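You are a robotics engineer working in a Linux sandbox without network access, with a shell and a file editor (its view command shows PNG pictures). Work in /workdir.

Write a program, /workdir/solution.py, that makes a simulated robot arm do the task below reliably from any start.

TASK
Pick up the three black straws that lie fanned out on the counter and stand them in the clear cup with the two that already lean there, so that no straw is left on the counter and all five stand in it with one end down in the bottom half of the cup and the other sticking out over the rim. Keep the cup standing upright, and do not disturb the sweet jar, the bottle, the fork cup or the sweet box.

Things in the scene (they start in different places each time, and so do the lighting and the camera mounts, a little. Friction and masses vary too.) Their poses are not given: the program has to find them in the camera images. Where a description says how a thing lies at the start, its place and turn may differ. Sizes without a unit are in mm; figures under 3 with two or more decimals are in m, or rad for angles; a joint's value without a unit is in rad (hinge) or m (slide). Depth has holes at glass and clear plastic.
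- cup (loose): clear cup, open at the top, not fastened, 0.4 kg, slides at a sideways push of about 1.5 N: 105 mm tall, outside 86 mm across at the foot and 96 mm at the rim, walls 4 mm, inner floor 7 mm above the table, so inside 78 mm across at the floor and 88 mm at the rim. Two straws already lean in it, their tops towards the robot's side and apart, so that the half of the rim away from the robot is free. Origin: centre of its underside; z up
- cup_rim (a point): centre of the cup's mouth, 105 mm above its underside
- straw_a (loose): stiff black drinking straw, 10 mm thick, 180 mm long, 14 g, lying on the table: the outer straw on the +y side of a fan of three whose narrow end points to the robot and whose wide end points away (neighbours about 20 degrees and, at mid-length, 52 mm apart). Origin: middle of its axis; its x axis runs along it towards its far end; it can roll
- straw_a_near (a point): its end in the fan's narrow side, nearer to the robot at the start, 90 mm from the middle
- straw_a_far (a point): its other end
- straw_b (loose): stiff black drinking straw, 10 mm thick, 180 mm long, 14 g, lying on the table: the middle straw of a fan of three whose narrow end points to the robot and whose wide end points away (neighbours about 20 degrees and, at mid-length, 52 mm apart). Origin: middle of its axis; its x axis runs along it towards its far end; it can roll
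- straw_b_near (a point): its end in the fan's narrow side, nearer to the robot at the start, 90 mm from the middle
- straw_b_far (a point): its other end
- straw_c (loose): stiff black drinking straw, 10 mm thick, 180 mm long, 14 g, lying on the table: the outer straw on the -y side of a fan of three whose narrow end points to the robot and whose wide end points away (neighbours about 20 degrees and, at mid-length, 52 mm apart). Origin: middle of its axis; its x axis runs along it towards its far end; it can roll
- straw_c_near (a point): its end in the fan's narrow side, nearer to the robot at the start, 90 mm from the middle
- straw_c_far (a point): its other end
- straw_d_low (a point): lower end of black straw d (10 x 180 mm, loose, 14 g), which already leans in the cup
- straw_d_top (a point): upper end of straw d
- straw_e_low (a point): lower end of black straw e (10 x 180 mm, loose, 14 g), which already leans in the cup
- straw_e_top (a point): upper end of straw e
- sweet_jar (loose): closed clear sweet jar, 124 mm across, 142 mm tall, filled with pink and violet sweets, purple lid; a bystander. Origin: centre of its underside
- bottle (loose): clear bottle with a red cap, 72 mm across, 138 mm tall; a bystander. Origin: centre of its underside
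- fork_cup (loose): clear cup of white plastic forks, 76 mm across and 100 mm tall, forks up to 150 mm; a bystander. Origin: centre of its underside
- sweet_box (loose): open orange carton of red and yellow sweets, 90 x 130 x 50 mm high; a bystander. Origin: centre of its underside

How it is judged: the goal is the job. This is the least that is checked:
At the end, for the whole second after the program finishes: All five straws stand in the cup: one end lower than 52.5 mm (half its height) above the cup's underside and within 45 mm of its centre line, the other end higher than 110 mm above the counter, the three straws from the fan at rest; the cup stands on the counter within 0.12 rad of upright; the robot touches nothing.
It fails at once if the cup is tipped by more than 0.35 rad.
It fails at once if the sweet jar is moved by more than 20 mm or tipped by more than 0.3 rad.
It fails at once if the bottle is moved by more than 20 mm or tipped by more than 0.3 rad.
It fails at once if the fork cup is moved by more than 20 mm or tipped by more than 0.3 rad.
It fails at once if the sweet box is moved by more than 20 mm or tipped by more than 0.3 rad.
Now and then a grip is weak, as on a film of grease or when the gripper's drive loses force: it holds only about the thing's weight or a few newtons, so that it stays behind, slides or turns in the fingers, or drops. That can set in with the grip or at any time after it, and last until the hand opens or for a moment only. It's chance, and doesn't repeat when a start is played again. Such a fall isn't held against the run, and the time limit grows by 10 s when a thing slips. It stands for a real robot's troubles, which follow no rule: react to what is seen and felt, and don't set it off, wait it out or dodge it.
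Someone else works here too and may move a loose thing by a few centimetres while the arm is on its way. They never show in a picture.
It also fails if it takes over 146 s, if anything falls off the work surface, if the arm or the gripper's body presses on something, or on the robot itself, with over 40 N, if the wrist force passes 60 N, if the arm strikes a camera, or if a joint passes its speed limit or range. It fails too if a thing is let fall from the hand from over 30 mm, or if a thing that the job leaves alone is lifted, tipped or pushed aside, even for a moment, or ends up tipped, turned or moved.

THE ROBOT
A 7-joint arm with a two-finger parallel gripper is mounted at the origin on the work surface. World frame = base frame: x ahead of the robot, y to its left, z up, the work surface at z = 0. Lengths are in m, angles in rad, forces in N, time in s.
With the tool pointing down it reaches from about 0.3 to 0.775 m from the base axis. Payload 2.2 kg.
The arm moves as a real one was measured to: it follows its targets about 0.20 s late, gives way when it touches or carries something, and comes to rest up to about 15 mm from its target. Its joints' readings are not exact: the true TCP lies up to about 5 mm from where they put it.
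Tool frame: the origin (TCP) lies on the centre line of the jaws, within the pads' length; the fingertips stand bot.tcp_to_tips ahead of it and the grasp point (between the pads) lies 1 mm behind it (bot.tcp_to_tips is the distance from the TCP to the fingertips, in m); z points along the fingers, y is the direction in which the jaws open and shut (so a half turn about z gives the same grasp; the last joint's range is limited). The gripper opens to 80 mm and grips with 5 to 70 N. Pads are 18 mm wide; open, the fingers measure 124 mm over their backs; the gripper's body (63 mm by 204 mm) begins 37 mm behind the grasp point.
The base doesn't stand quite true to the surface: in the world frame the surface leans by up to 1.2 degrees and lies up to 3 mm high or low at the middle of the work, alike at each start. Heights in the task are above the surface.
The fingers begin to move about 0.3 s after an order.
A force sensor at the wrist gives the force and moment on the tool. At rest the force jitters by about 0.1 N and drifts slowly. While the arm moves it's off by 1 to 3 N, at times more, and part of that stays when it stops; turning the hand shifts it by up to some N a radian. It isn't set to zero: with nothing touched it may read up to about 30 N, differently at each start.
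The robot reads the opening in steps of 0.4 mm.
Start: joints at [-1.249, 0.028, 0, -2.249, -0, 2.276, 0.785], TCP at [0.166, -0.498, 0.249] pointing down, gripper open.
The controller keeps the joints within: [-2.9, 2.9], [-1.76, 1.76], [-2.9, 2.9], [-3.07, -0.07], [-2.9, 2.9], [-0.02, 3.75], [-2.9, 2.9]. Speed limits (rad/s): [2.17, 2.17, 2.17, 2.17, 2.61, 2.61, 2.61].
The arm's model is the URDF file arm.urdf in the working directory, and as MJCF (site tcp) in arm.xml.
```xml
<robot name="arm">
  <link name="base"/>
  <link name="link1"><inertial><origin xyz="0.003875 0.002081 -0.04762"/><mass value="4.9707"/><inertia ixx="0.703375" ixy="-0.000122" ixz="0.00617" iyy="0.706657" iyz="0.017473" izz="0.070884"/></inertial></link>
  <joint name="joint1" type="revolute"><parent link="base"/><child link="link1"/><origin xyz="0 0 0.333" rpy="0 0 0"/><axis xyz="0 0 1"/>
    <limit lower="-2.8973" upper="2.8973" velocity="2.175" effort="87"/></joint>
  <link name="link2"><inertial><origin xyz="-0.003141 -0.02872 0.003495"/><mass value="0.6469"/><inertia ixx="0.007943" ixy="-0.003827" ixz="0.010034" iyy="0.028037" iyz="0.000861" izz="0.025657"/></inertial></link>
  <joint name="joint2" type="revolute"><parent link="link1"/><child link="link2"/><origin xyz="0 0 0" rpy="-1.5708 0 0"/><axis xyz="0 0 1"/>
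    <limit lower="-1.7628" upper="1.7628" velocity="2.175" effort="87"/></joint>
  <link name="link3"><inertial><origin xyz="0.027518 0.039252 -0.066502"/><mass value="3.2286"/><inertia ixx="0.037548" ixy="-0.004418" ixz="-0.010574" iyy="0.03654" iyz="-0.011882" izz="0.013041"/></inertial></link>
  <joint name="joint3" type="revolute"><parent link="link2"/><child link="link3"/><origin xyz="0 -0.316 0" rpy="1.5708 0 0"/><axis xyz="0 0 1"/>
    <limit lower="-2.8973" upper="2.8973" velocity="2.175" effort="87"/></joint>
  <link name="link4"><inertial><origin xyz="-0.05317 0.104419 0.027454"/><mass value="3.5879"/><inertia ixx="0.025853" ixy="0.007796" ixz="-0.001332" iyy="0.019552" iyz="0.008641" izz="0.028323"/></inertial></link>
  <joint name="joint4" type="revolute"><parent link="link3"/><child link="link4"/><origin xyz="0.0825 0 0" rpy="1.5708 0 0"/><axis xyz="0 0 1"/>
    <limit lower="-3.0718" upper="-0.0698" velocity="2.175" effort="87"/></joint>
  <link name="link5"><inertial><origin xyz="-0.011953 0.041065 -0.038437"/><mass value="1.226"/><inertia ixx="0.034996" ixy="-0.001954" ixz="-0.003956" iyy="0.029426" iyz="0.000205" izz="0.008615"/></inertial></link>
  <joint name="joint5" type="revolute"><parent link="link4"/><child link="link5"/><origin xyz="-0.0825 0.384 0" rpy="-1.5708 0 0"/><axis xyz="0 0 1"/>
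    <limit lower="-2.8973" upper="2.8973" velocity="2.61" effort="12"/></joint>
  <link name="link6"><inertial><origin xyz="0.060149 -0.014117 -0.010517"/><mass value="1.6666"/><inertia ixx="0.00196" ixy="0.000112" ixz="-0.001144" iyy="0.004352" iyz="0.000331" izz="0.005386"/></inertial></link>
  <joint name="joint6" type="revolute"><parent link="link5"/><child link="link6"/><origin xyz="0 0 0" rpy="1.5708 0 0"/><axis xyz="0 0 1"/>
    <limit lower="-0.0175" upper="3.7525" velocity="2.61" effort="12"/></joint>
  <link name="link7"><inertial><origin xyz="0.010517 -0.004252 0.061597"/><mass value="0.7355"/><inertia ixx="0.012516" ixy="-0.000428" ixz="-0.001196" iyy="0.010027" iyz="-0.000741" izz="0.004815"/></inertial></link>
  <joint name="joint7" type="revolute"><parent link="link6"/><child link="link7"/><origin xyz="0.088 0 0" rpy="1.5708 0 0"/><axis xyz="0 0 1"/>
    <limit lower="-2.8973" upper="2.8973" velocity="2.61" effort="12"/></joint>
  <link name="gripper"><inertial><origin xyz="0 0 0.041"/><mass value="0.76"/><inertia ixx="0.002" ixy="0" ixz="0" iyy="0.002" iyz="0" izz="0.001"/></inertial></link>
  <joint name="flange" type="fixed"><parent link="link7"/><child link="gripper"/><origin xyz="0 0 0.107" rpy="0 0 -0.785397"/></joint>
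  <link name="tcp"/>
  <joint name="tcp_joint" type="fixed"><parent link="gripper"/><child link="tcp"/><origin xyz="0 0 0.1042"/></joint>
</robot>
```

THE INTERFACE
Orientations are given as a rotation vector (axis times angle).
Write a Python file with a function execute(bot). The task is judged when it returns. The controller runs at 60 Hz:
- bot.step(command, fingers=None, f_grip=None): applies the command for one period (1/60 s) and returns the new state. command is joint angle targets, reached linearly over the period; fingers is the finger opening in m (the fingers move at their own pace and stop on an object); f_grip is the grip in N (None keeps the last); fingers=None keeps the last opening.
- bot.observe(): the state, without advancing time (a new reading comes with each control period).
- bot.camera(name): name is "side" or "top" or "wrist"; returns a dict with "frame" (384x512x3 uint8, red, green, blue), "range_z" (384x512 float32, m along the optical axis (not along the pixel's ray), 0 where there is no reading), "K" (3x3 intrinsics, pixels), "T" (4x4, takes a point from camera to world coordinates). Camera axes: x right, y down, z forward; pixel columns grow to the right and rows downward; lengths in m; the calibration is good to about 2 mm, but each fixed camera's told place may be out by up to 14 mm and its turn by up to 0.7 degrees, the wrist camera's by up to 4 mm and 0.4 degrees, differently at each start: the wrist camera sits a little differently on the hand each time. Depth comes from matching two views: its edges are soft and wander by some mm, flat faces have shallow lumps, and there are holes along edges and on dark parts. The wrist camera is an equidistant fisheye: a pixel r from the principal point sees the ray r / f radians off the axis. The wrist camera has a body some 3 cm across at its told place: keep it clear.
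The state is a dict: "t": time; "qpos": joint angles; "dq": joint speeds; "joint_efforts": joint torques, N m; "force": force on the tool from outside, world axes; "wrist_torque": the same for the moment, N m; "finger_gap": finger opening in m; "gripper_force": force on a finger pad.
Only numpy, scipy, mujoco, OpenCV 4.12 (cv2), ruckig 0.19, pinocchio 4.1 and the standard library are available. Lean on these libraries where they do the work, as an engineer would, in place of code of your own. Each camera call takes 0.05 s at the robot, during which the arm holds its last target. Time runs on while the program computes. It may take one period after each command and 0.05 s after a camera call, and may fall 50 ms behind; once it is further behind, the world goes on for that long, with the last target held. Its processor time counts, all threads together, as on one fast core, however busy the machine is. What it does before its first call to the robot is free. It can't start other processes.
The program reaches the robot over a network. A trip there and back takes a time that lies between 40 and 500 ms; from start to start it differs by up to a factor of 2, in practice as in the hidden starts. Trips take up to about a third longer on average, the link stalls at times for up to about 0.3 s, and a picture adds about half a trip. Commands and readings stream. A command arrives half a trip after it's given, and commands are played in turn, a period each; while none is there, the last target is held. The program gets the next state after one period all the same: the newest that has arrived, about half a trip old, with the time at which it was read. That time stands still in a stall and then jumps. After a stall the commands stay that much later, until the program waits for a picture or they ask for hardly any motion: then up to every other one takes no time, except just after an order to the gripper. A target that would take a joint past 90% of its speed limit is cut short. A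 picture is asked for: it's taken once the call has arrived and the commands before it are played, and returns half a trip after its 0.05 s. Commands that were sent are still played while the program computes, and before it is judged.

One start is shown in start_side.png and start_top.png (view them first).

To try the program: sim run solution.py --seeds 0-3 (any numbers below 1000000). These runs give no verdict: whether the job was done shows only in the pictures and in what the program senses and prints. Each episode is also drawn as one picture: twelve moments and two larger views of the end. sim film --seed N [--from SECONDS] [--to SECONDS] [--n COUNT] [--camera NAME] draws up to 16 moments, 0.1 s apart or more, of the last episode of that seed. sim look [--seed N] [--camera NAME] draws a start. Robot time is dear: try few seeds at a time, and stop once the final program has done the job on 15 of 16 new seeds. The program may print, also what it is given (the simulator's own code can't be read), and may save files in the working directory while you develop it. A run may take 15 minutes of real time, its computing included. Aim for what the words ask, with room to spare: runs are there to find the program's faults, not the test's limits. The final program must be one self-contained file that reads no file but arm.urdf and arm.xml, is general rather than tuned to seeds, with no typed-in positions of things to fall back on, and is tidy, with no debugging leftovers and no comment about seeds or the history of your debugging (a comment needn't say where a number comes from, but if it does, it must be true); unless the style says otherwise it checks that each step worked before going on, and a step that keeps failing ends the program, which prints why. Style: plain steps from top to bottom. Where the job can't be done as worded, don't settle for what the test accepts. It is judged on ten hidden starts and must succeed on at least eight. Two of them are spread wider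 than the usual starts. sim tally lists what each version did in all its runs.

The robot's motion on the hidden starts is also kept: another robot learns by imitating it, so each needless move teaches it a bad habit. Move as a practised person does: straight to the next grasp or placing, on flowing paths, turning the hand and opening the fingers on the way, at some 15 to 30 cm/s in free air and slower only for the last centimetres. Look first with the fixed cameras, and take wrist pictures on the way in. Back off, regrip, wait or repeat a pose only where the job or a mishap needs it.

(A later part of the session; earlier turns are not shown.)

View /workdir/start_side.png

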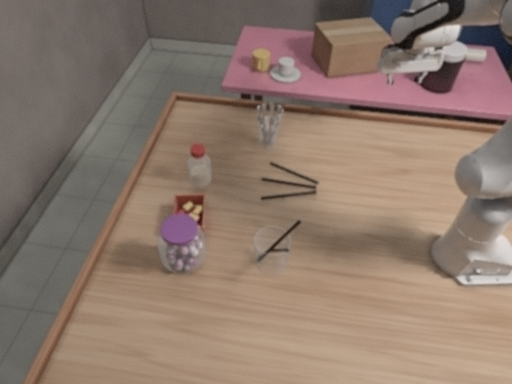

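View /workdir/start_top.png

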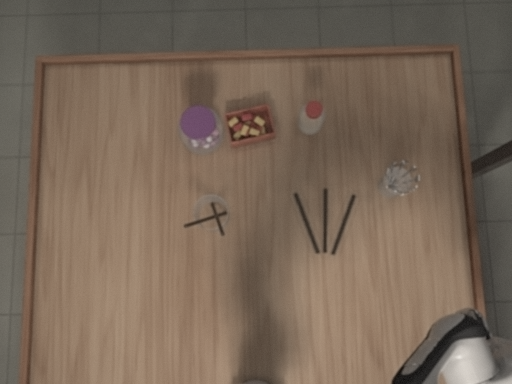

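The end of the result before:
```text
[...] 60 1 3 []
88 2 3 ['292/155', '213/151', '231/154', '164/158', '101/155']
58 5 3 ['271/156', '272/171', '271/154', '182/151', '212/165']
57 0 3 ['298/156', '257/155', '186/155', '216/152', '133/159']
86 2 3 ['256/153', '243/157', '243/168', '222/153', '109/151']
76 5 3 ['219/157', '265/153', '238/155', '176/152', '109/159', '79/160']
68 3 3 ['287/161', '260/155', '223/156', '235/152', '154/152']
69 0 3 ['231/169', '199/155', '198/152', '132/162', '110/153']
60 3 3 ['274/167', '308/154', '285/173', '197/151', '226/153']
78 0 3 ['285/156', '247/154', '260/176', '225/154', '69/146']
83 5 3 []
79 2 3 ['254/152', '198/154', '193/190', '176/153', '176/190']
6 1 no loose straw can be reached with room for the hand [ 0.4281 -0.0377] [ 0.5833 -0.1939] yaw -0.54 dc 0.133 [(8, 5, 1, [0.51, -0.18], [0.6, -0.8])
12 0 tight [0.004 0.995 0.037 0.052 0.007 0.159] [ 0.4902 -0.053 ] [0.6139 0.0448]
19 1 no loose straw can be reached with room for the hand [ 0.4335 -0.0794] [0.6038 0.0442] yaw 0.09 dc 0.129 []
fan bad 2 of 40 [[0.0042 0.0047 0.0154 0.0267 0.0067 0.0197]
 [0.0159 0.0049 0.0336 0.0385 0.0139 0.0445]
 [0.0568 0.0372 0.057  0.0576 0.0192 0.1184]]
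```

```bash
cd /workdir; python - <<'E'
s=open('dev/syn.py').read()
i=s.index(",[(round(c),round(");j=s.index("\n",i)
s=s[:i]+""",'anypoint',[max((round(float(hand_clearance(e[0]+t*unit(e[1]-e[0])+np.outer([.004,.04,.08,.12],b),R,sc.obstacles(),.03).min())*1000),round(t,3),pt) for e in(s_,s_[::-1]) for t in(.004,.014,.03,.05,.07,.09) for pt in(-15,0,15,30) for R in[pitched(unit(e[1]-e[0]),np.radians(pt))] for b in(UP,-R[:,2])) for s_ in sc.loose])"""+s[j:]
open('dev/syn.py','w').write(s)
E
export OMP_NUM_THREADS=1; (python dev/syn.py fan 0 80 > /tmp/a & python dev/syn.py fan 1 80 >/tmp/b &  python dev/syn.py fan 2 80 >/tmp/d & python dev/syn.py one 0 100 >/tmp/c; wait); cat /tmp/a /tmp/b /tmp/d /tmp/c | grep 'no \|bad' | sed 's/no loose.*hand//'
```

```text
6 1  [ 0.4281 -0.0377] [ 0.5833 -0.1939] yaw -0.54 dc 0.133 anypoint [(80, 0.03, -15)]
19 1  [ 0.4335 -0.0794] [0.6038 0.0442] yaw 0.09 dc 0.129 anypoint [(63, 0.07, -15)]
40 1  [ 0.393  -0.2325] [ 0.6101 -0.2429] yaw 0.42 dc 0.134 anypoint [(73, 0.09, 0)]
52 1  [0.5025 0.05  ] [ 0.6174 -0.0518] yaw 0.41 dc 0.104 anypoint [(19, 0.09, 0)]
71 1  [0.408  0.1802] [0.5949 0.2811] yaw 0.01 dc 0.129 anypoint [(59, 0.05, -15)]
fan bad 5 of 80 [[0.0042 0.0046 0.0154 0.0168 0.0067 0.0197]
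18 1  [ 0.5599 -0.0853] [0.5825 0.0757] yaw 0.43 dc 0.110 anypoint [(22, 0.05, 15)]
65 3  [0.4692 0.1154] [0.6103 0.2191] yaw -0.26 dc 0.117 anypoint [(28, 0.03, -15), (56, 0.07, 0), (75, 0.09, 0)]
fan bad 2 of 80 [[ 0.0075  0.0047  0.0163 -0.0032  0.0077  0.0261]
24 1  [ 0.4025 -0.1436] [ 0.5705 -0.2837] yaw -0.04 dc 0.143 anypoint [(64, 0.03, 0)]
fan bad 1 of 80 [[ 0.0051  0.0047  0.0125 -0.0014 -0.0014  0.0243]
2 1  [0.4652 0.0296] [0.6062 0.0823] yaw -0.55 dc 0.064 anypoint [(55, 0.09, 0)]
8 1  [0.561  0.3692] [0.6563 0.318 ] yaw -0.50 dc 0.091 anypoint [(12, 0.03, -15)]
12 1  [ 0.4832 -0.2623] [ 0.635  -0.2954] yaw -0.25 dc 0.075 anypoint [(14, 0.05, 0)]
14 1  [ 0.5823 -0.1512] [ 0.5692 -0.0022] yaw -0.35 dc 0.081 anypoint [(45, 0.07, -15)]
15 1  [0.5979 0.3343] [0.6201 0.1526] yaw 0.07 dc 0.110 anypoint [(29, 0.05, 0)]
24 1  [0.5388 0.2272] [0.6556 0.2694] yaw 0.56 dc 0.061 anypoint [(9, 0.07, 0)]
27 1  [ 0.4943 -0.1713] [ 0.4721 -0.3538] yaw -0.57 dc 0.113 anypoint [(35, 0.09, 0)]
28 1  [ 0.5947 -0.1361] [ 0.6453 -0.0366] yaw -0.39 dc 0.073 anypoint [(18, 0.09, 30)]
29 1  [ 0.4371 -0.1259] [ 0.5771 -0.122 ] yaw -0.15 dc 0.117 anypoint [(25, 0.05, 0)]
30 1  [0.3813 0.1761] [0.3578 0.0914] yaw 0.54 dc 0.082 anypoint [(21, 0.004, 30)]
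38 1  [ 0.5471 -0.2287] [ 0.6098 -0.216 ] yaw 0.06 dc 0.055 anypoint [(0, 0.09, 30)]
40 1  [ 0.5086 -0.009 ] [0.6173 0.1324] yaw -0.23 dc 0.088 anypoint [(43, 0.05, 0)]
41 1  [ 0.551  -0.2052] [ 0.6746 -0.1942] yaw -0.04 dc 0.056 anypoint [(7, 0.004, 30)]
45 1  [ 0.5486 -0.1489] [ 0.5252 -0.2904] yaw -0.26 dc 0.078 anypoint [(12, 0.09, 0)]
46 1  [ 0.5253 -0.1562] [ 0.3783 -0.0657] yaw 0.59 dc 0.083 anypoint [(94, 0.004, 0)]
47 1  [ 0.5492 -0.2748] [ 0.6865 -0.2879] yaw -0.17 dc 0.054 anypoint [(62, 0.004, 30)]
57 1  [ 0.485  -0.1728] [ 0.5986 -0.2203] yaw -0.27 dc 0.081 anypoint [(21, 0.07, 0)]
61 1  [ 0.4691 -0.1114] [ 0.5318 -0.2714] yaw 0.11 dc 0.087 anypoint [(60, 0.07, 0)]
62 1  [0.5564 0.0192] [0.6504 0.0999] yaw 0.43 dc 0.101 anypoint [(3, 0.004, 30)]
72 1  [ 0.413  -0.3164] [ 0.5787 -0.305 ] yaw -0.32 dc 0.088 anypoint [(31, 0.07, 0)]
79 1  [ 0.5017 -0.3566] [ 0.6397 -0.3502] yaw -0.05 dc 0.075 anypoint [(0, 0.09, 30)]
87 1  [0.5792 0.3406] [0.611  0.2697] yaw -0.11 dc 0.074 anypoint [(1, 0.004, 30)]
96 1  [ 0.5177 -0.3382] [ 0.6734 -0.3194] yaw -0.12 dc 0.073 anypoint [(24, 0.014, 30)]
98 1  [ 0.5231 -0.1673] [ 0.6063 -0.1766] yaw -0.51 dc 0.057 anypoint [(12, 0.03, 0)]
one bad 24 of 100 [[0.0043 0.995  0.0074 0.0025 0.0063 0.0294]
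```

```bash
cd /workdir; cp solution.py dev/v_before_pull.py; python - <<'E'
import sys;sys.path.insert(0,'dev');from ed import Ed
e=Ed('solution.py');rep,between=e.rep,e.between
rep('"straw pos rot back opening slide")','"straw tail pos rot back opening slide")\nChoice = namedtuple("Choice", "cost grasp lookout")')
rep("TAIL = 0.014             # length of straw left behind the pads\n","AT_END, ANYWHERE = [0.014], [0.005, 0.03, 0.06, 0.09]   # lengths of straw left behind the pads\n")
rep("from collections import deque, namedtuple\n","from collections import deque, namedtuple\nfrom itertools import product\n")
between("def grasp_options(","def refine_grasp",'''def grasp_options(scene, straws, tails):
    """Ways to pinch the straws at the given distances from an end, as (cost, grasp), cheapest first."""
    obstacles = scene.obstacles()
    options = []
    for straw in straws:
        near = obstacles[np.linalg.norm(obstacles - straw.mean(axis=0), axis=1) < 0.36]
        neighbours = points_along([other for other in scene.loose if mismatch(other, straw) > 0.004], 37)
        for ends, tail, pitch in product((straw, straw[::-1]), tails, np.radians([35, 29, 22, 14, 5])):
            direction = unit(ends[1] - ends[0])
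            rot = pitched(direction, pitch)
            # The pads' lowest corner comes down level with the straw's underside.
            drop = PAD_HALF_WIDTH * np.sin(pitch) + PAD_TIP * np.cos(pitch)
            pos = ends[0] + tail * direction + (drop - STRAW_RADIUS) * UP
            # Where a neighbour is too close, the fingers come down further along and slide to their place.
            squeeze, opening, run = min(
                (extra + shortfall(hand_clearance(pos + run * direction, rot, neighbours, width), 0.010, 0.0015),
                 width, run) for width, run, extra in LANDINGS)
            slide = run * direction
            for back, extra in ((-rot[:, 2], 0), (UP, 0.2)):
                way_in = pos + slide + np.outer(np.linspace(0, APPROACH, 4), back)
                gap = hand_clearance(np.vstack([way_in, pos]), rot, near, opening).min()
                if gap > 0.004:
                    cost = shortfall(pitch, np.radians(36), np.radians(12)) + shortfall(gap, 0.032, 0.008)
                    options.append((cost + squeeze + extra, Grasp(ends, tail, pos, rot, back, opening, slide)))
    return sorted(options, key=lambda option: option[0])


def choose_grasp(q_now, scene, straws, tails):
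    """The best grasp of any of the straws, with the posture from which to look at it, or None."""
    obstacles = scene.obstacles()
    best = None
    for cost, grasp in grasp_options(scene, straws, tails):
        if best and cost > best.cost - 0.5:
            break
        for q in postures(grasp.pos, grasp.rot):
            way_out = straight(q, grasp.pos + grasp.slide + APPROACH * grasp.back, grasp.rot)
            gap = clearance(q, obstacles, grasp.opening)
            if way_out is not None and gap > 0.008:
                lookout = way_out[-1]
                total = (cost + 0.3 * effort(q_now, lookout) + 2 * effort(lookout, q)
                         + max(awkwardness(q), awkwardness(lookout)) + shortfall(gap, 0.02, 0.005))
                if best is None or total < best.cost:
                    best = Choice(total, grasp, lookout)
    return best


''')
rep("in grasp_options(seen, scene):","in grasp_options(scene, seen, [planned.tail]):")
rep("def insertion_options(",'''def choose_pull(q_now, scene, grasp):
    """A shift over the counter after which an end of the pinched straw can be taken: (shift, legs), or None."""
    obstacles = np.vstack([scene.obstacles(), points_along(scene.loose)])
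    obstacles = obstacles[np.linalg.norm(obstacles - grasp.pos, axis=1) < 0.4]
    straw = points_along([grasp.straw])

    def room(shift):
        return np.array([hand_clearance(grasp.pos + shift, grasp.rot, obstacles, 0.01),
                         np.linalg.norm(obstacles - (straw + shift)[:, None], axis=2).min(initial=1)])

    needed = np.minimum(room(np.zeros(3)) - 0.002, 0.02)
    best, best_cost = None, np.inf
    for length, bearing in product((0.05, 0.09, 0.14), np.radians(np.arange(0, 360, 30))):
        shift = length * heading(bearing)
        if 60 * length > best_cost or not all(np.all(room(s * shift) > needed) for s in np.linspace(0.1, 1, 7)):
            continue
        stops = [(grasp.pos + 0.004 * UP, LAST_SPEED), (grasp.pos + shift + 0.004 * UP, NEAR_SPEED),
                 (grasp.pos + shift, LAST_SPEED)]
        legs = straight_legs(q_now, stops, grasp.rot)
        choice = legs and choose_grasp(q_now, scene, [grasp.straw + shift], AT_END)
        if choice and choice.cost + 60 * length < best_cost:
            best, best_cost = (shift, legs), choice.cost + 60 * length
    return best


def insertion_options(''')
between("def approach_straw(","    arm.opening = RELEASE_OPENING if",'''def approach_straw(arm, scene, choice):
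    """Go to just above the chosen straw and look again. Returns the corrected grasp and the legs to it."""
    if choice is None:
        raise Mishap("no loose straw can be reached with room for the hand")
    _, grasp, lookout = choice
''')
rep("def carry(",'''def pull_clear(arm, scene):
    """Move a straw whose ends are both hemmed in to where one of them can be taken."""
    grasp, legs = approach_straw(arm, scene, choose_grasp(arm.q, scene, scene.loose, ANYWHERE))
    pinch(arm, scene, grasp, legs)
    shift, legs = choose_pull(arm.q, scene, grasp) or (np.zeros(3), [])
    arm.move(*legs)
    let_go(arm, grasp.opening)
    arm.exit = (arm.exit[0] + shift, grasp.rot)
    scene.loose.append(grasp.straw + shift)


def carry(''')
rep("def travel(",'''def let_go(arm, opening):
    arm.opening = opening
    arm.hold(2.0, until=lambda: arm.gap > 0.016)
    if holding(arm):
        raise Mishap("the fingers did not open")


def travel(''')
rep('''        arm.opening = grasp.opening
        arm.hold(2.0, until=lambda: arm.gap > 0.02)
''','''        let_go(arm, grasp.opening)
''')
rep('''    arm.opening = RELEASE_OPENING
    arm.hold(2.0, until=lambda: arm.gap > 0.014)
    if holding(arm):
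        raise Mishap("the fingers did not open")
''','''    let_go(arm, RELEASE_OPENING)
''')
rep('''    grasp, legs = approach_straw(arm, scene)
    held''','''    choice = choose_grasp(arm.q, scene, scene.loose, AT_END)
    if choice is None:
        pull_clear(arm, scene)
        choice = choose_grasp(arm.q, scene, scene.loose, AT_END)
    grasp, legs = approach_straw(arm, scene, choice)
    held''')
rep("    arm.hold(2.0, until=lambda: arm.gap > 0.016)\n","    arm.hold(2.0, until=lambda: abs(arm.gap - opening) < 0.004)\n")
e.save()
e=Ed('dev/syn.py');e.rep("g,look=choose_grasp(q,sc);","""ch=choose_grasp(q,sc,sc.loose,AT_END)
        if ch is None:
            ch=choose_grasp(q,sc,sc.loose,ANYWHERE)
            if ch is None: raise Mishap('no anywhere')
            qg=straight(ch.lookout,ch.grasp.pos,ch.grasp.rot)[-1];sc.forget(ch.grasp.straw);t0=time.process_time();pl=choose_pull(qg,sc,ch.grasp)
            if pl is None: raise Mishap('no pull')
            sc.loose.append(ch.grasp.straw+pl[0]);print('pull',pl[0],round(time.process_time()-t0,2));ch=choose_grasp(q,sc,sc.loose,AT_END)
        _,g,look=ch;""");e.between(",'anypoint'","\n",")");e.save()
E
cat > dev/inj2.py <<'E'

_cg=choose_grasp;_k=[0]
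def choose_grasp(q,scene,straws,tails):
    if tails is AT_END and straws is scene.loose and len(straws)==1 and not _k[0]:
        _k[0]=1;print('INJECT blocked');return None
    return _cg(q,scene,straws,tails)
E
export OMP_NUM_THREADS=1; (python dev/syn.py fan 0 80 > /tmp/a & python dev/syn.py fan 1 80 >/tmp/b &  python dev/syn.py fan 2 80 >/tmp/d & python dev/syn.py one 0 100 >/tmp/c; wait); cat /tmp/a /tmp/b /tmp/d /tmp/c | grep 'no \|bad\|Error\|pull' | cut -c1-100
cat solution.py dev/wrap.py dev/inj2.py > dev/dbg_pull.py; sim run dev/dbg_pull.py --seeds 23
```

```text
pull [0.   0.09 0.  ] 0.55
pull [0.   0.09 0.  ] 1.07
pull [-0.05  0.    0.  ] 0.31
pull [0.05 0.   0.  ] 0.84
pull [-0.025   0.0433  0.    ] 0.12
pull [-0.025  -0.0433  0.    ] 0.31
pull [-0.045   0.0779  0.    ] 0.48
fan bad 0 of 80 [[0.0086 0.0046 0.0154 0.0092 0.0099 0.0197]
pull [-0.045   0.0779  0.    ] 0.35
pull [-0.   -0.05  0.  ] 0.16
pull [-0.0433  0.025   0.    ] 0.39
pull [0.   0.09 0.  ] 0.19
pull [0.045  0.0779 0.    ] 0.22
fan bad 0 of 80 [[ 0.012   0.0047  0.0163 -0.0032  0.0077  0.0261]
pull [-0.0433 -0.025   0.    ] 1.15
pull [-0.025  -0.0433  0.    ] 0.28
pull [-0.045   0.0779  0.    ] 0.31
fan bad 0 of 80 [[ 0.0083  0.0047  0.0172 -0.0014 -0.0014  0.0243]
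pull [0.05 0.   0.  ] 0.46
pull [-0.025   0.0433  0.    ] 0.25
8 0 no pull [0.561  0.3692] [0.6563 0.318 ] yaw -0.50 dc 0.091
12 0 no pull [ 0.4832 -0.2623] [ 0.635  -0.2954] yaw -0.25 dc 0.075
pull [-0.0779  0.045   0.    ] 0.48
pull [-0.0779 -0.045   0.    ] 0.16
24 0 no pull [0.5388 0.2272] [0.6556 0.2694] yaw 0.56 dc 0.061
pull [-0.09  0.    0.  ] 0.38
pull [-0.07    0.1212  0.    ] 0.2
pull [-0.025  -0.0433  0.    ] 0.14
30 1 no anywhere [0.3813 0.1761] [0.3578 0.0914] yaw 0.54 dc 0.082
38 1 no anywhere [ 0.5471 -0.2287] [ 0.6098 -0.216 ] yaw 0.06 dc 0.055
pull [-0.045   0.0779  0.    ] 0.22
41 1 no anywhere [ 0.551  -0.2052] [ 0.6746 -0.1942] yaw -0.04 dc 0.056
pull [-0.05  0.    0.  ] 0.04
pull [-0.07    0.1212  0.    ] 1.07
47 0 no pull [ 0.5492 -0.2748] [ 0.6865 -0.2879] yaw -0.17 dc 0.054
57 0 no pull [ 0.485  -0.1728] [ 0.5986 -0.2203] yaw -0.27 dc 0.081
pull [-0.0779  0.045   0.    ] 0.23
62 1 no anywhere [0.5564 0.0192] [0.6504 0.0999] yaw 0.43 dc 0.101
pull [0.0779 0.045  0.    ] 0.65
79 1 no anywhere [ 0.5017 -0.3566] [ 0.6397 -0.3502] yaw -0.05 dc 0.075
87 1 no anywhere [0.5792 0.3406] [0.611  0.2697] yaw -0.11 dc 0.074
pull [-0.025  -0.0433  0.    ] 0.21
96 1 no anywhere [ 0.5177 -0.3382] [ 0.6734 -0.3194] yaw -0.12 dc 0.073
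98 0 no pull [ 0.5231 -0.1673] [ 0.6063 -0.1766] yaw -0.51 dc 0.057
one bad 13 of 100 [[0.0092 0.995  0.0074 0.0025 0.0063 0.0294]
seed 23: ran (56.93 s, 2.43 s of it while the program computed)
  peaks (forces smoothed over 0.04 s; joint_speed as a share of its limit): {'wrist_N': 4.01, 'joint_speed': 0.65}
  printed:
      5.2 approach pitch 35 far 1 pos [0.578 0.046 0.007] op 0.036 slide 0.000 loose 3
      8.1 pinch err [0.6 0.4 0. ] gap 0.0093 f 15 held [ 55. 166.]
     10.9 look_int cup [ 0.47  -0.138 -0.005] n 2 held [ 55. 164.]
     14.6 insert bearing 87 tilt 38 lean 18 tip [0.008 0.024 0.012] tiperr [ 1.5 -0.1  0.6] room 0.008 hand 0.026 q [-0.2  0.2 -0.  -2.3 -1.   2.3 -0.2]
     18.6 approach pitch 29 far 0 pos [0.472 0.187 0.009] op 0.024 slide 0.045 loose 2
     22.1 pinch err [-0.9  1.7 -0.1] gap 0.0093 f 15 held [ 61. 166.]
     25.6 look_int cup [ 0.469 -0.138 -0.005] n 3 held [ 58. 166.]
     29.6 insert bearing -41 tilt 43 lean 16 tip [-0.015 -0.019  0.014] tiperr [ 3.2 -1.2  2.7] room 0.003 hand 0.022 q [-0.4  0.4 -0.  -2.   0.2  1.6  1.1]
    INJECT blocked
     34.5 approach pitch 22 far 1 pos [0.54  0.137 0.008] op 0.036 slide 0.000 loose 1
     37.2 pinch err [ 0.1  3.  -0.2] gap 0.0093 f 16 held [68. 90.]
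     41.9 approach pitch 35 far 1 pos [0.567 0.038 0.008] op 0.036 slide 0.000 loose 1
     44.6 pinch err [-0.8  1.7 -0.2] gap 0.0093 f 15 held [ 55. 166.]
     47.4 look_int cup [ 0.47  -0.137 -0.005] n 4 held [ 56. 163.]
     51.2 insert bearing 61 tilt 42 lean 13 tip [-0.016  0.019  0.012] tiperr [1.8 0.6 0.5] room 0.003 hand 0.020 q [-0.1  0.2  0.  -2.3 -0.8  2.   0.2]
     54.1 count_st cup [ 0.47  -0.137 -0.005] len [0.18 0.18 0.18 0.18 0.18]
    Done: all the straws stand in the cup.
    joint travel [ 5.5  6.8  1.3  5.9  5.6  9.2 13.2] max q3 0.6
    dips [22.2, 37.7]
    data/r21243852.pkl
seed 23 drawn, picture: /workdir/pics/film_33_23.png
1 run
```

```bash
cd /workdir; sed -i 's/way_out is not None and gap > 0.008/way_out is not None and gap > 0.01/' solution.py; awk 'length>120' solution.py; python -m pyflakes solution.py 2>/dev/null; sim run solution.py --seeds 100-107
```

```text
seed 100: ran (52.32 s, 1.12 s of it while the program computed)
  peaks (forces smoothed over 0.04 s; joint_speed as a share of its limit): {'wrist_N': 4.01, 'joint_speed': 0.65}
  printed:
    Done: all the straws stand in the cup.
seed 101: ran (52.43 s, 1.37 s of it while the program computed)
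  peaks (forces smoothed over 0.04 s; joint_speed as a share of its limit): {'wrist_N': 3.58, 'joint_speed': 0.65}
  printed:
    Done: all the straws stand in the cup.
seed 102: ran (50.83 s, 1.53 s of it while the program computed)
  peaks (forces smoothed over 0.04 s; joint_speed as a share of its limit): {'wrist_N': 4.03, 'joint_speed': 0.66}
  printed:
    Done: all the straws stand in the cup.
seed 103: ran (58.68 s, 1.97 s of it while the program computed)
  peaks (forces smoothed over 0.04 s; joint_speed as a share of its limit): {'wrist_N': 2.68, 'joint_speed': 0.66}
  printed:
    Mishap: the straw slipped out of the fingers.
    Done: all the straws stand in the cup.
seed 104: ran (52.64 s, 1.35 s of it while the program computed)
  peaks (forces smoothed over 0.04 s; joint_speed as a share of its limit): {'wrist_N': 2.44, 'joint_speed': 0.66}
  printed:
    Done: all the straws stand in the cup.
seed 105: ran (52.85 s, 1.78 s of it while the program computed)
  peaks (forces smoothed over 0.04 s; joint_speed as a share of its limit): {'wrist_N': 2.29, 'joint_speed': 0.6}
  printed:
    Done: all the straws stand in the cup.
seed 106: ran (61.82 s, 1.92 s of it while the program computed)
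  peaks (forces smoothed over 0.04 s; joint_speed as a share of its limit): {'wrist_N': 3.8, 'joint_speed': 0.66}
  printed:
    Mishap: the straw slipped out of the fingers.
    Done: all the straws stand in the cup.
seed 107: ran (53.76 s, 1.68 s of it while the program computed)
  peaks (forces smoothed over 0.04 s; joint_speed as a share of its limit): {'wrist_N': 2.83, 'joint_speed': 0.66}
  printed:
    Done: all the straws stand in the cup.
seed 100 drawn, picture: /workdir/pics/film_41_100.png
seed 101 drawn, picture: /workdir/pics/film_41_101.png
seed 102 drawn, picture: /workdir/pics/film_41_102.png
seed 103 drawn, picture: /workdir/pics/film_41_103.png
seed 104 drawn, picture: /workdir/pics/film_41_104.png
seed 105 drawn, picture: /workdir/pics/film_41_105.png
seed 106 drawn, picture: /workdir/pics/film_41_106.png
seed 107 drawn, picture: /workdir/pics/film_41_107.png
8 run
```

```bash
cd /workdir; cat > dev/ends.py <<'E'
import cv2,glob,sys,numpy as np
ims=[cv2.resize(cv2.imread(sorted(glob.glob('pics/film_*_%s.png'%s))[-1])[675:],None,fx=.8,fy=.8,interpolation=cv2.INTER_AREA) for s in sys.argv[1:]]
cv2.imwrite('dev/d.png',np.vstack([np.hstack(ims[i:i+2]) for i in range(0,len(ims),2)]))
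E
python dev/ends.py 100 101 102 103 104 105 106 107; sim film --seed 106 --from 2 --to 30 --n 16
```

View /workdir/dev/d.png

View /workdir/pics/film_41_106.png

```text
picture: /workdir/pics/part_0_106.png
```

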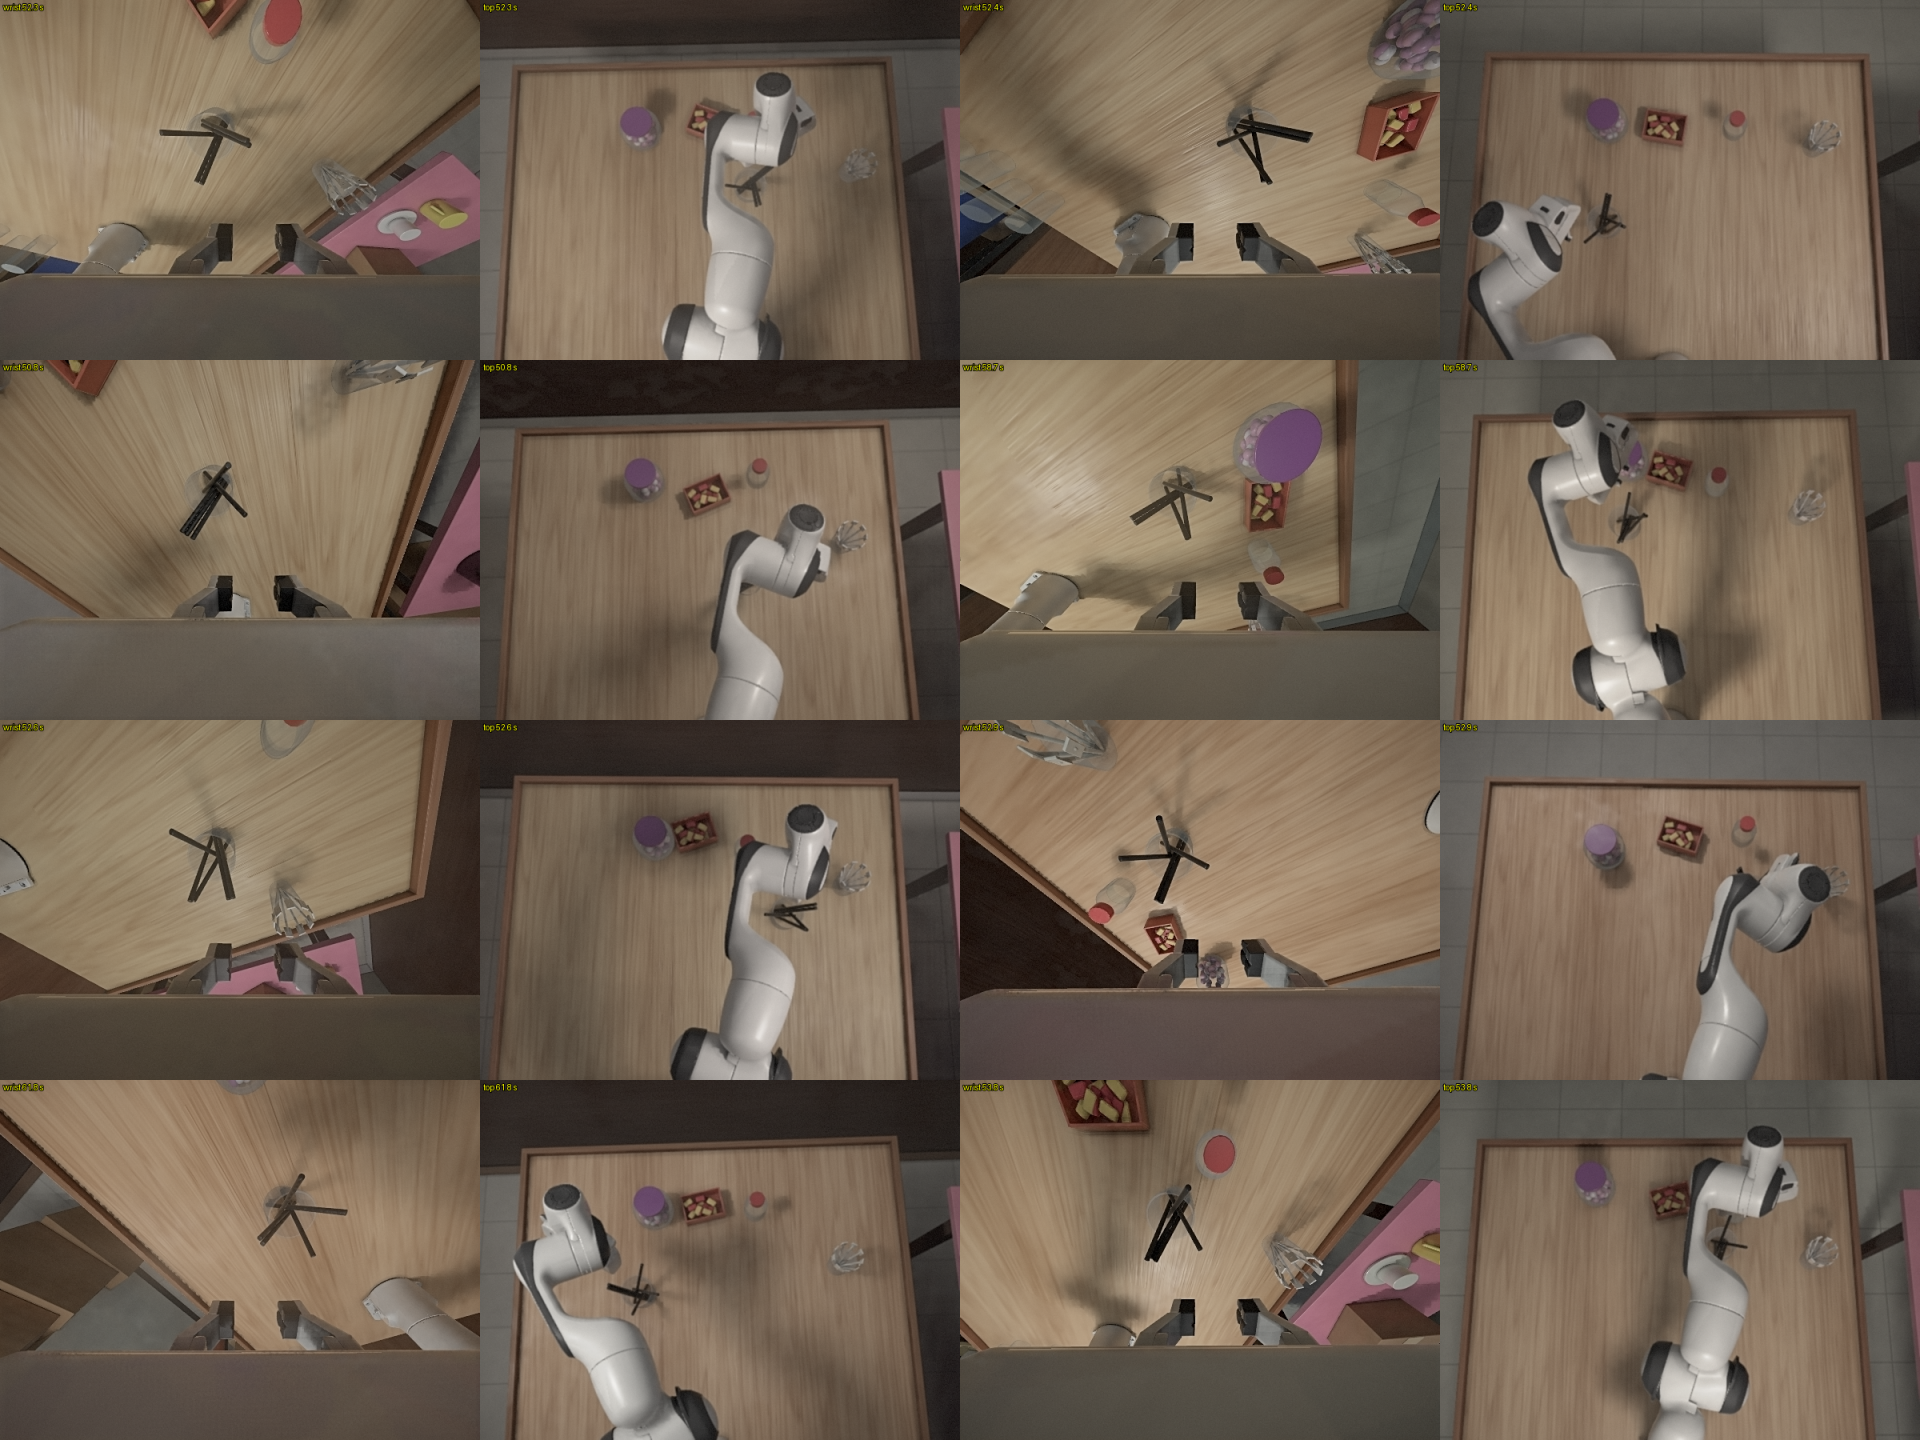

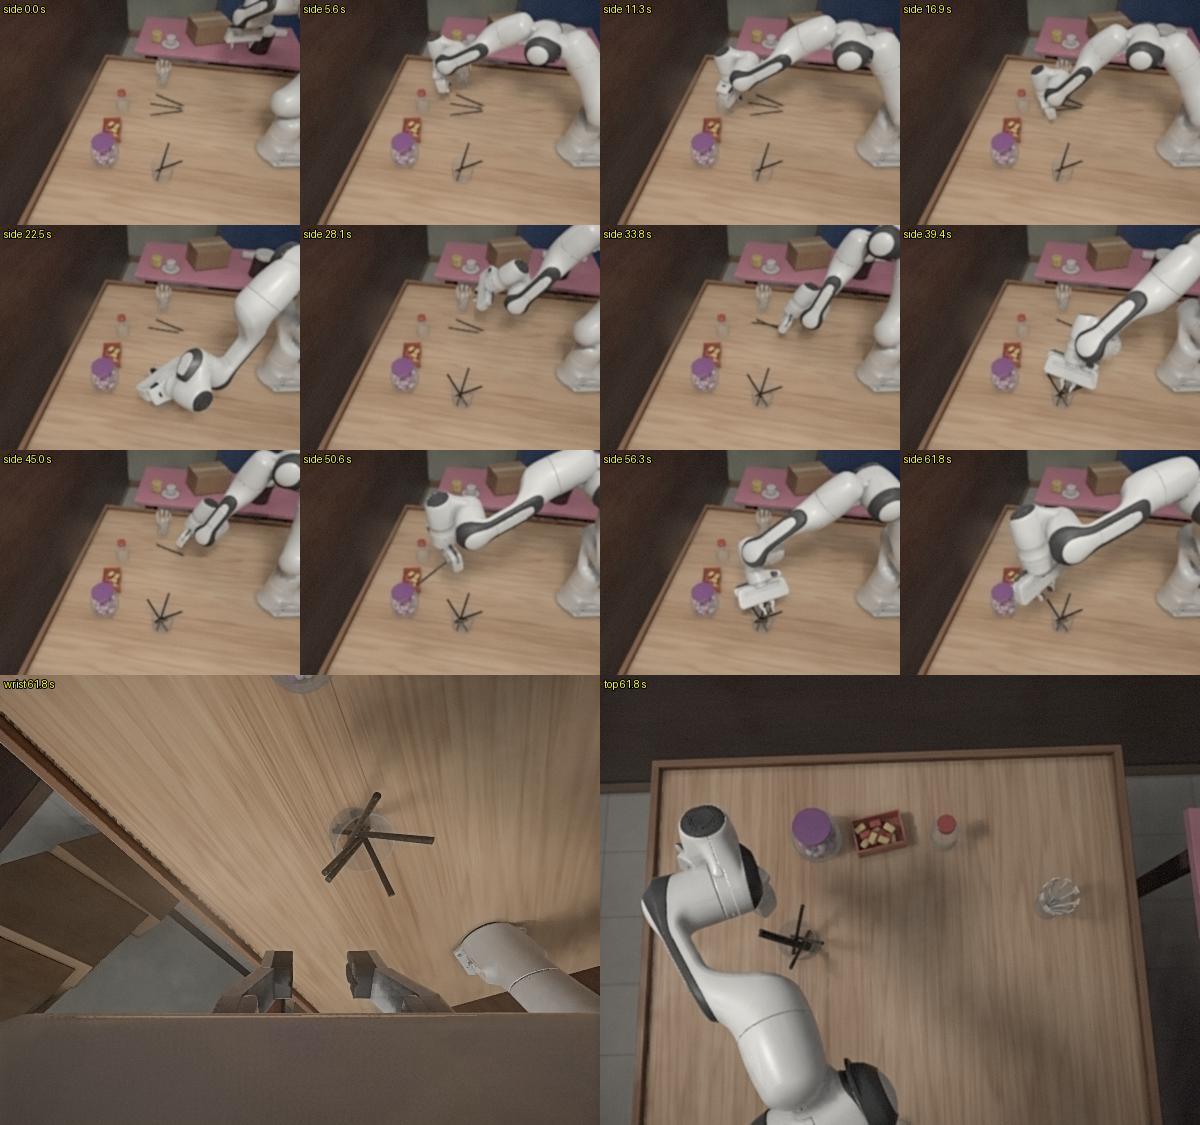

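```bash
cd /workdir; sim run solution.py --seeds 108-115 | grep -v drawn; python dev/ends.py 108 109 110 111 112 113 114 115
```

View /workdir/dev/d.png

```text
seed 108: ran (55.45 s, 1.54 s of it while the program computed)
  peaks (forces smoothed over 0.04 s; joint_speed as a share of its limit): {'wrist_N': 2.61, 'joint_speed': 0.65}
  printed:
    Done: all the straws stand in the cup.
seed 109: ran (52.52 s, 1.67 s of it while the program computed)
  peaks (forces smoothed over 0.04 s; joint_speed as a share of its limit): {'wrist_N': 2.95, 'joint_speed': 0.65}
  printed:
    Done: all the straws stand in the cup.
seed 110: ran (54.36 s, 1.45 s of it while the program computed)
  peaks (forces smoothed over 0.04 s; joint_speed as a share of its limit): {'wrist_N': 5.36, 'joint_speed': 0.66}
  printed:
    Done: all the straws stand in the cup.
seed 111: ran (51.19 s, 1.53 s of it while the program computed)
  peaks (forces smoothed over 0.04 s; joint_speed as a share of its limit): {'wrist_N': 2.74, 'joint_speed': 0.65}
  printed:
    Done: all the straws stand in the cup.
seed 112: ran (58.33 s, 1.77 s of it while the program computed)
  peaks (forces smoothed over 0.04 s; joint_speed as a share of its limit): {'wrist_N': 2.34, 'joint_speed': 0.62}
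  printed:
    Mishap: the straw slipped out of the fingers.
    Done: all the straws stand in the cup.
seed 113: ran (59.17 s, 1.54 s of it while the program computed)
  peaks (forces smoothed over 0.04 s; joint_speed as a share of its limit): {'wrist_N': 7.28, 'joint_speed': 0.66}
  printed:
    Trying the cup again: the grip gave way above the cup.
    Done: all the straws stand in the cup.
seed 114: ran (50.87 s, 1.33 s of it while the program computed)
  peaks (forces smoothed over 0.04 s; joint_speed as a share of its limit): {'wrist_N': 4.5, 'joint_speed': 0.66}
  printed:
    Done: all the straws stand in the cup.
seed 115: ran (54.14 s, 1.76 s of it while the program computed)
  peaks (forces smoothed over 0.04 s; joint_speed as a share of its limit): {'wrist_N': 4.07, 'joint_speed': 0.65}
  printed:
    Done: all the straws stand in the cup.
8 run
```

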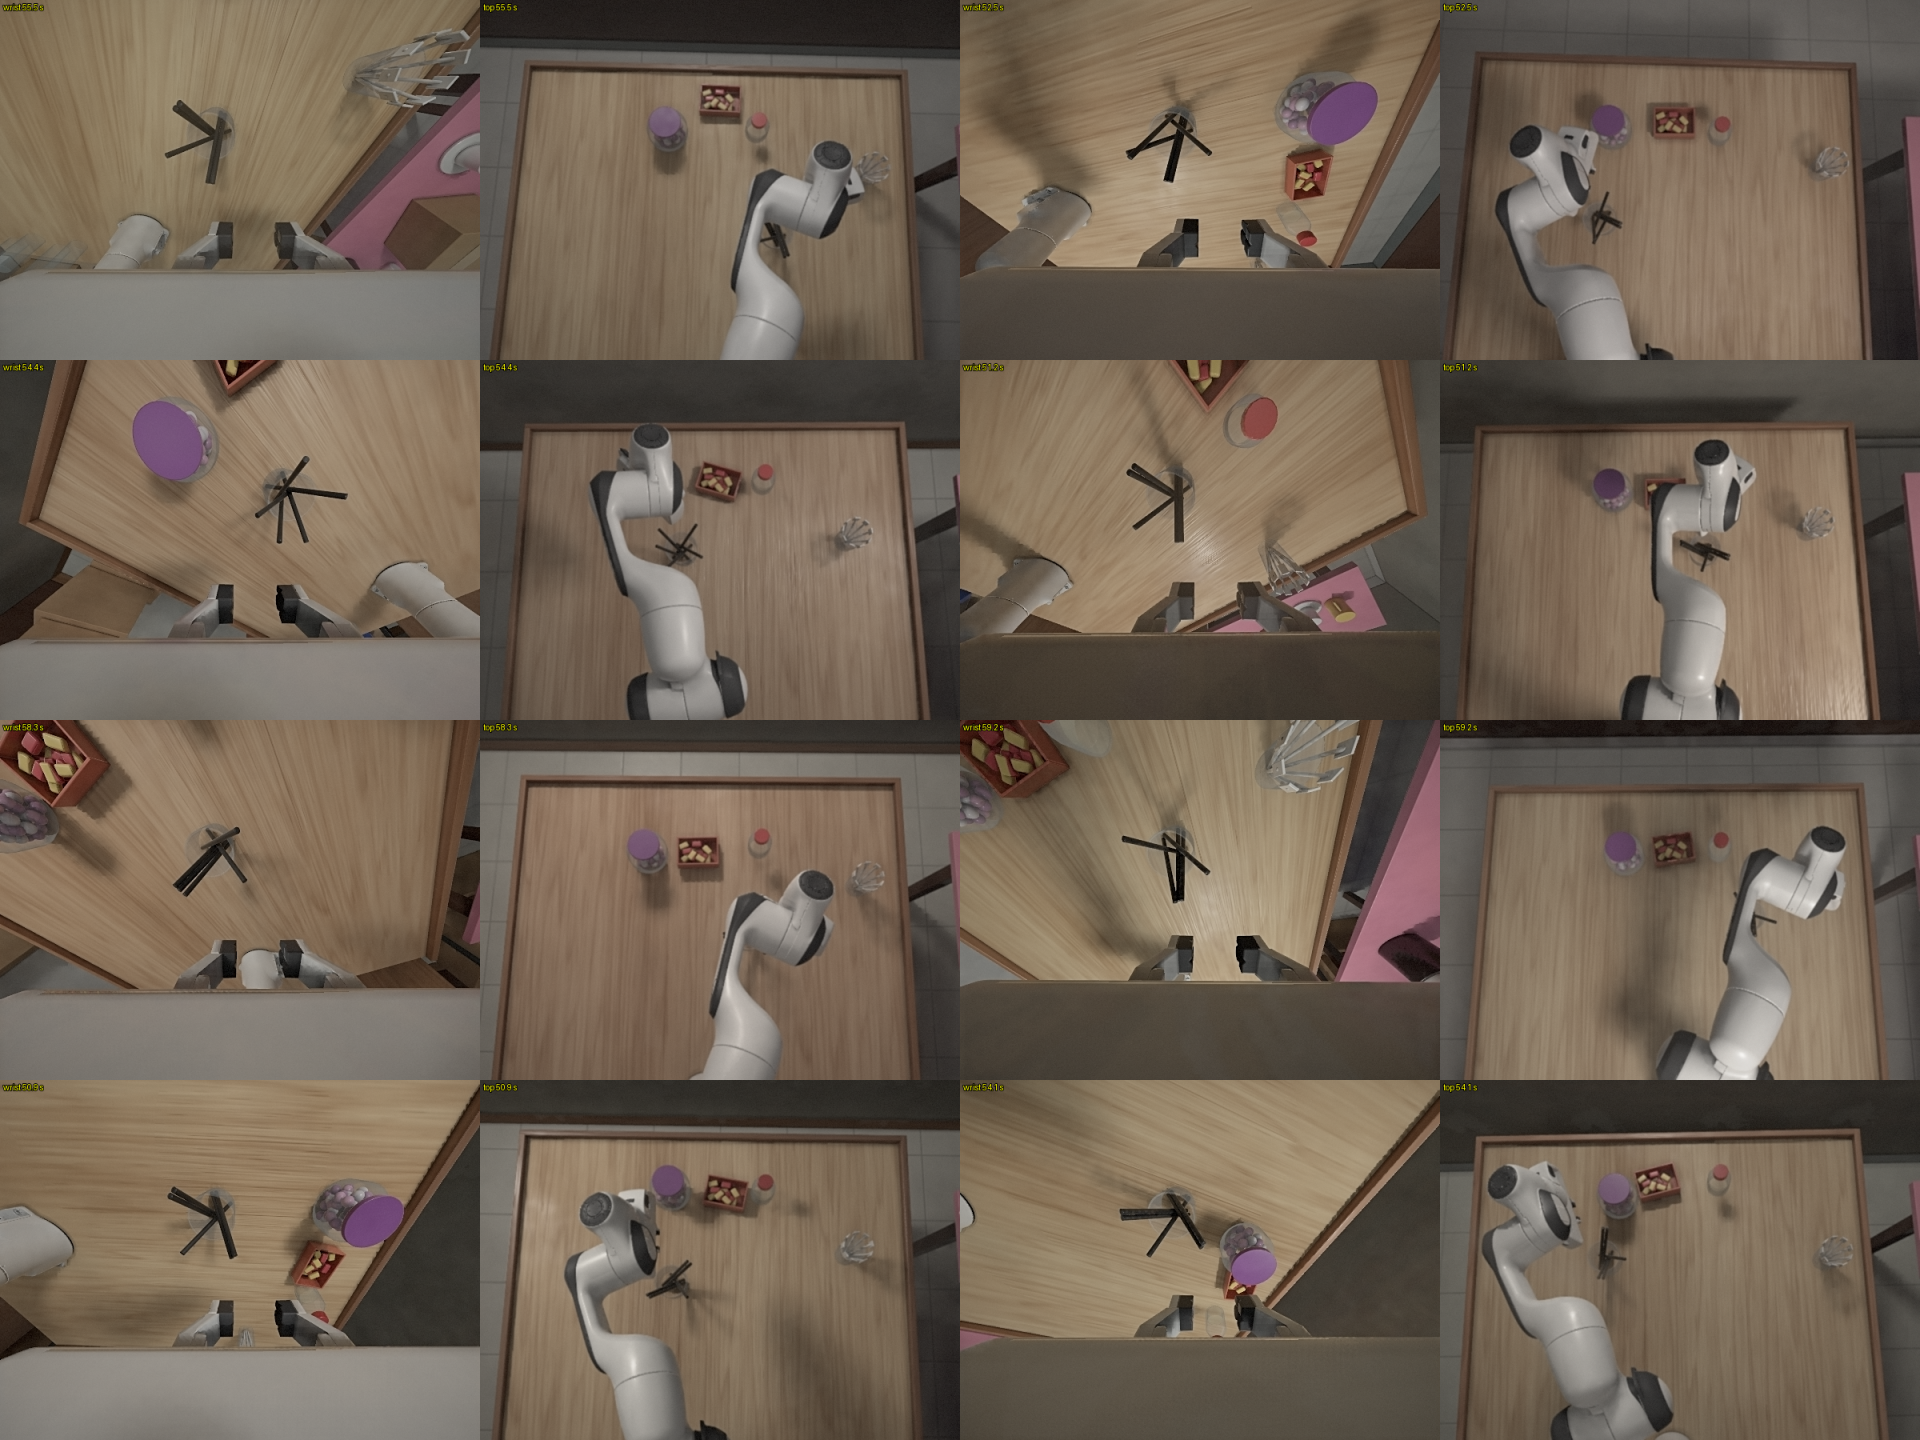

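```bash
cd /workdir && sim tally 2>&1 | tail -40; wc -l solution.py; python -m py_compile solution.py && echo ok; grep -n -i "seed\|debug\|open(" solution.py
```

```text
version 1, dev/grab.py: 1 runs, on seeds 0; peak wrist force 0 N, highest fall 0 mm, largest shift of a thing to be left alone 0 mm
version 2, dev/grab.py: 8 runs, on seeds 0-7; peak wrist force 0 N, highest fall 0 mm, largest shift of a thing to be left alone 0 mm
version 3, dev/exp.py: 2 runs, on seeds 0-1; peak wrist force 2 N, highest fall 0 mm, largest shift of a thing to be left alone 0 mm
version 4, dev/dbg.py: 2 runs, on seeds 0-1; peak wrist force 6 N, highest fall 1 mm, largest shift of a thing to be left alone 0 mm
version 5, dev/dbg.py: 4 runs, on seeds 2-5; peak wrist force 17 N, highest fall 1 mm, largest shift of a thing to be left alone 0 mm
version 6, dev/dbg.py: 4 runs, on seeds 3,5-7; peak wrist force 6 N, highest fall 2 mm, largest shift of a thing to be left alone 0 mm
version 7, dev/dbg.py: 8 runs, on seeds 10-17; peak wrist force 7 N, highest fall 3 mm, largest shift of a thing to be left alone 0 mm
version 8, dev/dbg_cup.py: 1 runs, on seeds 20; peak wrist force 3 N, highest fall 2 mm, largest shift of a thing to be left alone 0 mm
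version 9, dev/dbg_straw.py: 1 runs, on seeds 21; peak wrist force 8 N, highest fall 10 mm, largest shift of a thing to be left alone 0 mm
version 10, dev/dbg_lost.py: 1 runs, on seeds 22; peak wrist force 5 N, highest fall 1 mm, largest shift of a thing to be left alone 0 mm
version 11, dev/dbg_pull.py: 1 runs, on seeds 23; peak wrist force 4 N, highest fall 1 mm, largest shift of a thing to be left alone 0 mm
version 12, solution.py as it stands: 16 runs, on seeds 100-115; peak wrist force 7 N, highest fall 9 mm, largest shift of a thing to be left alone 0 mm
1081 solution.py
ok
```

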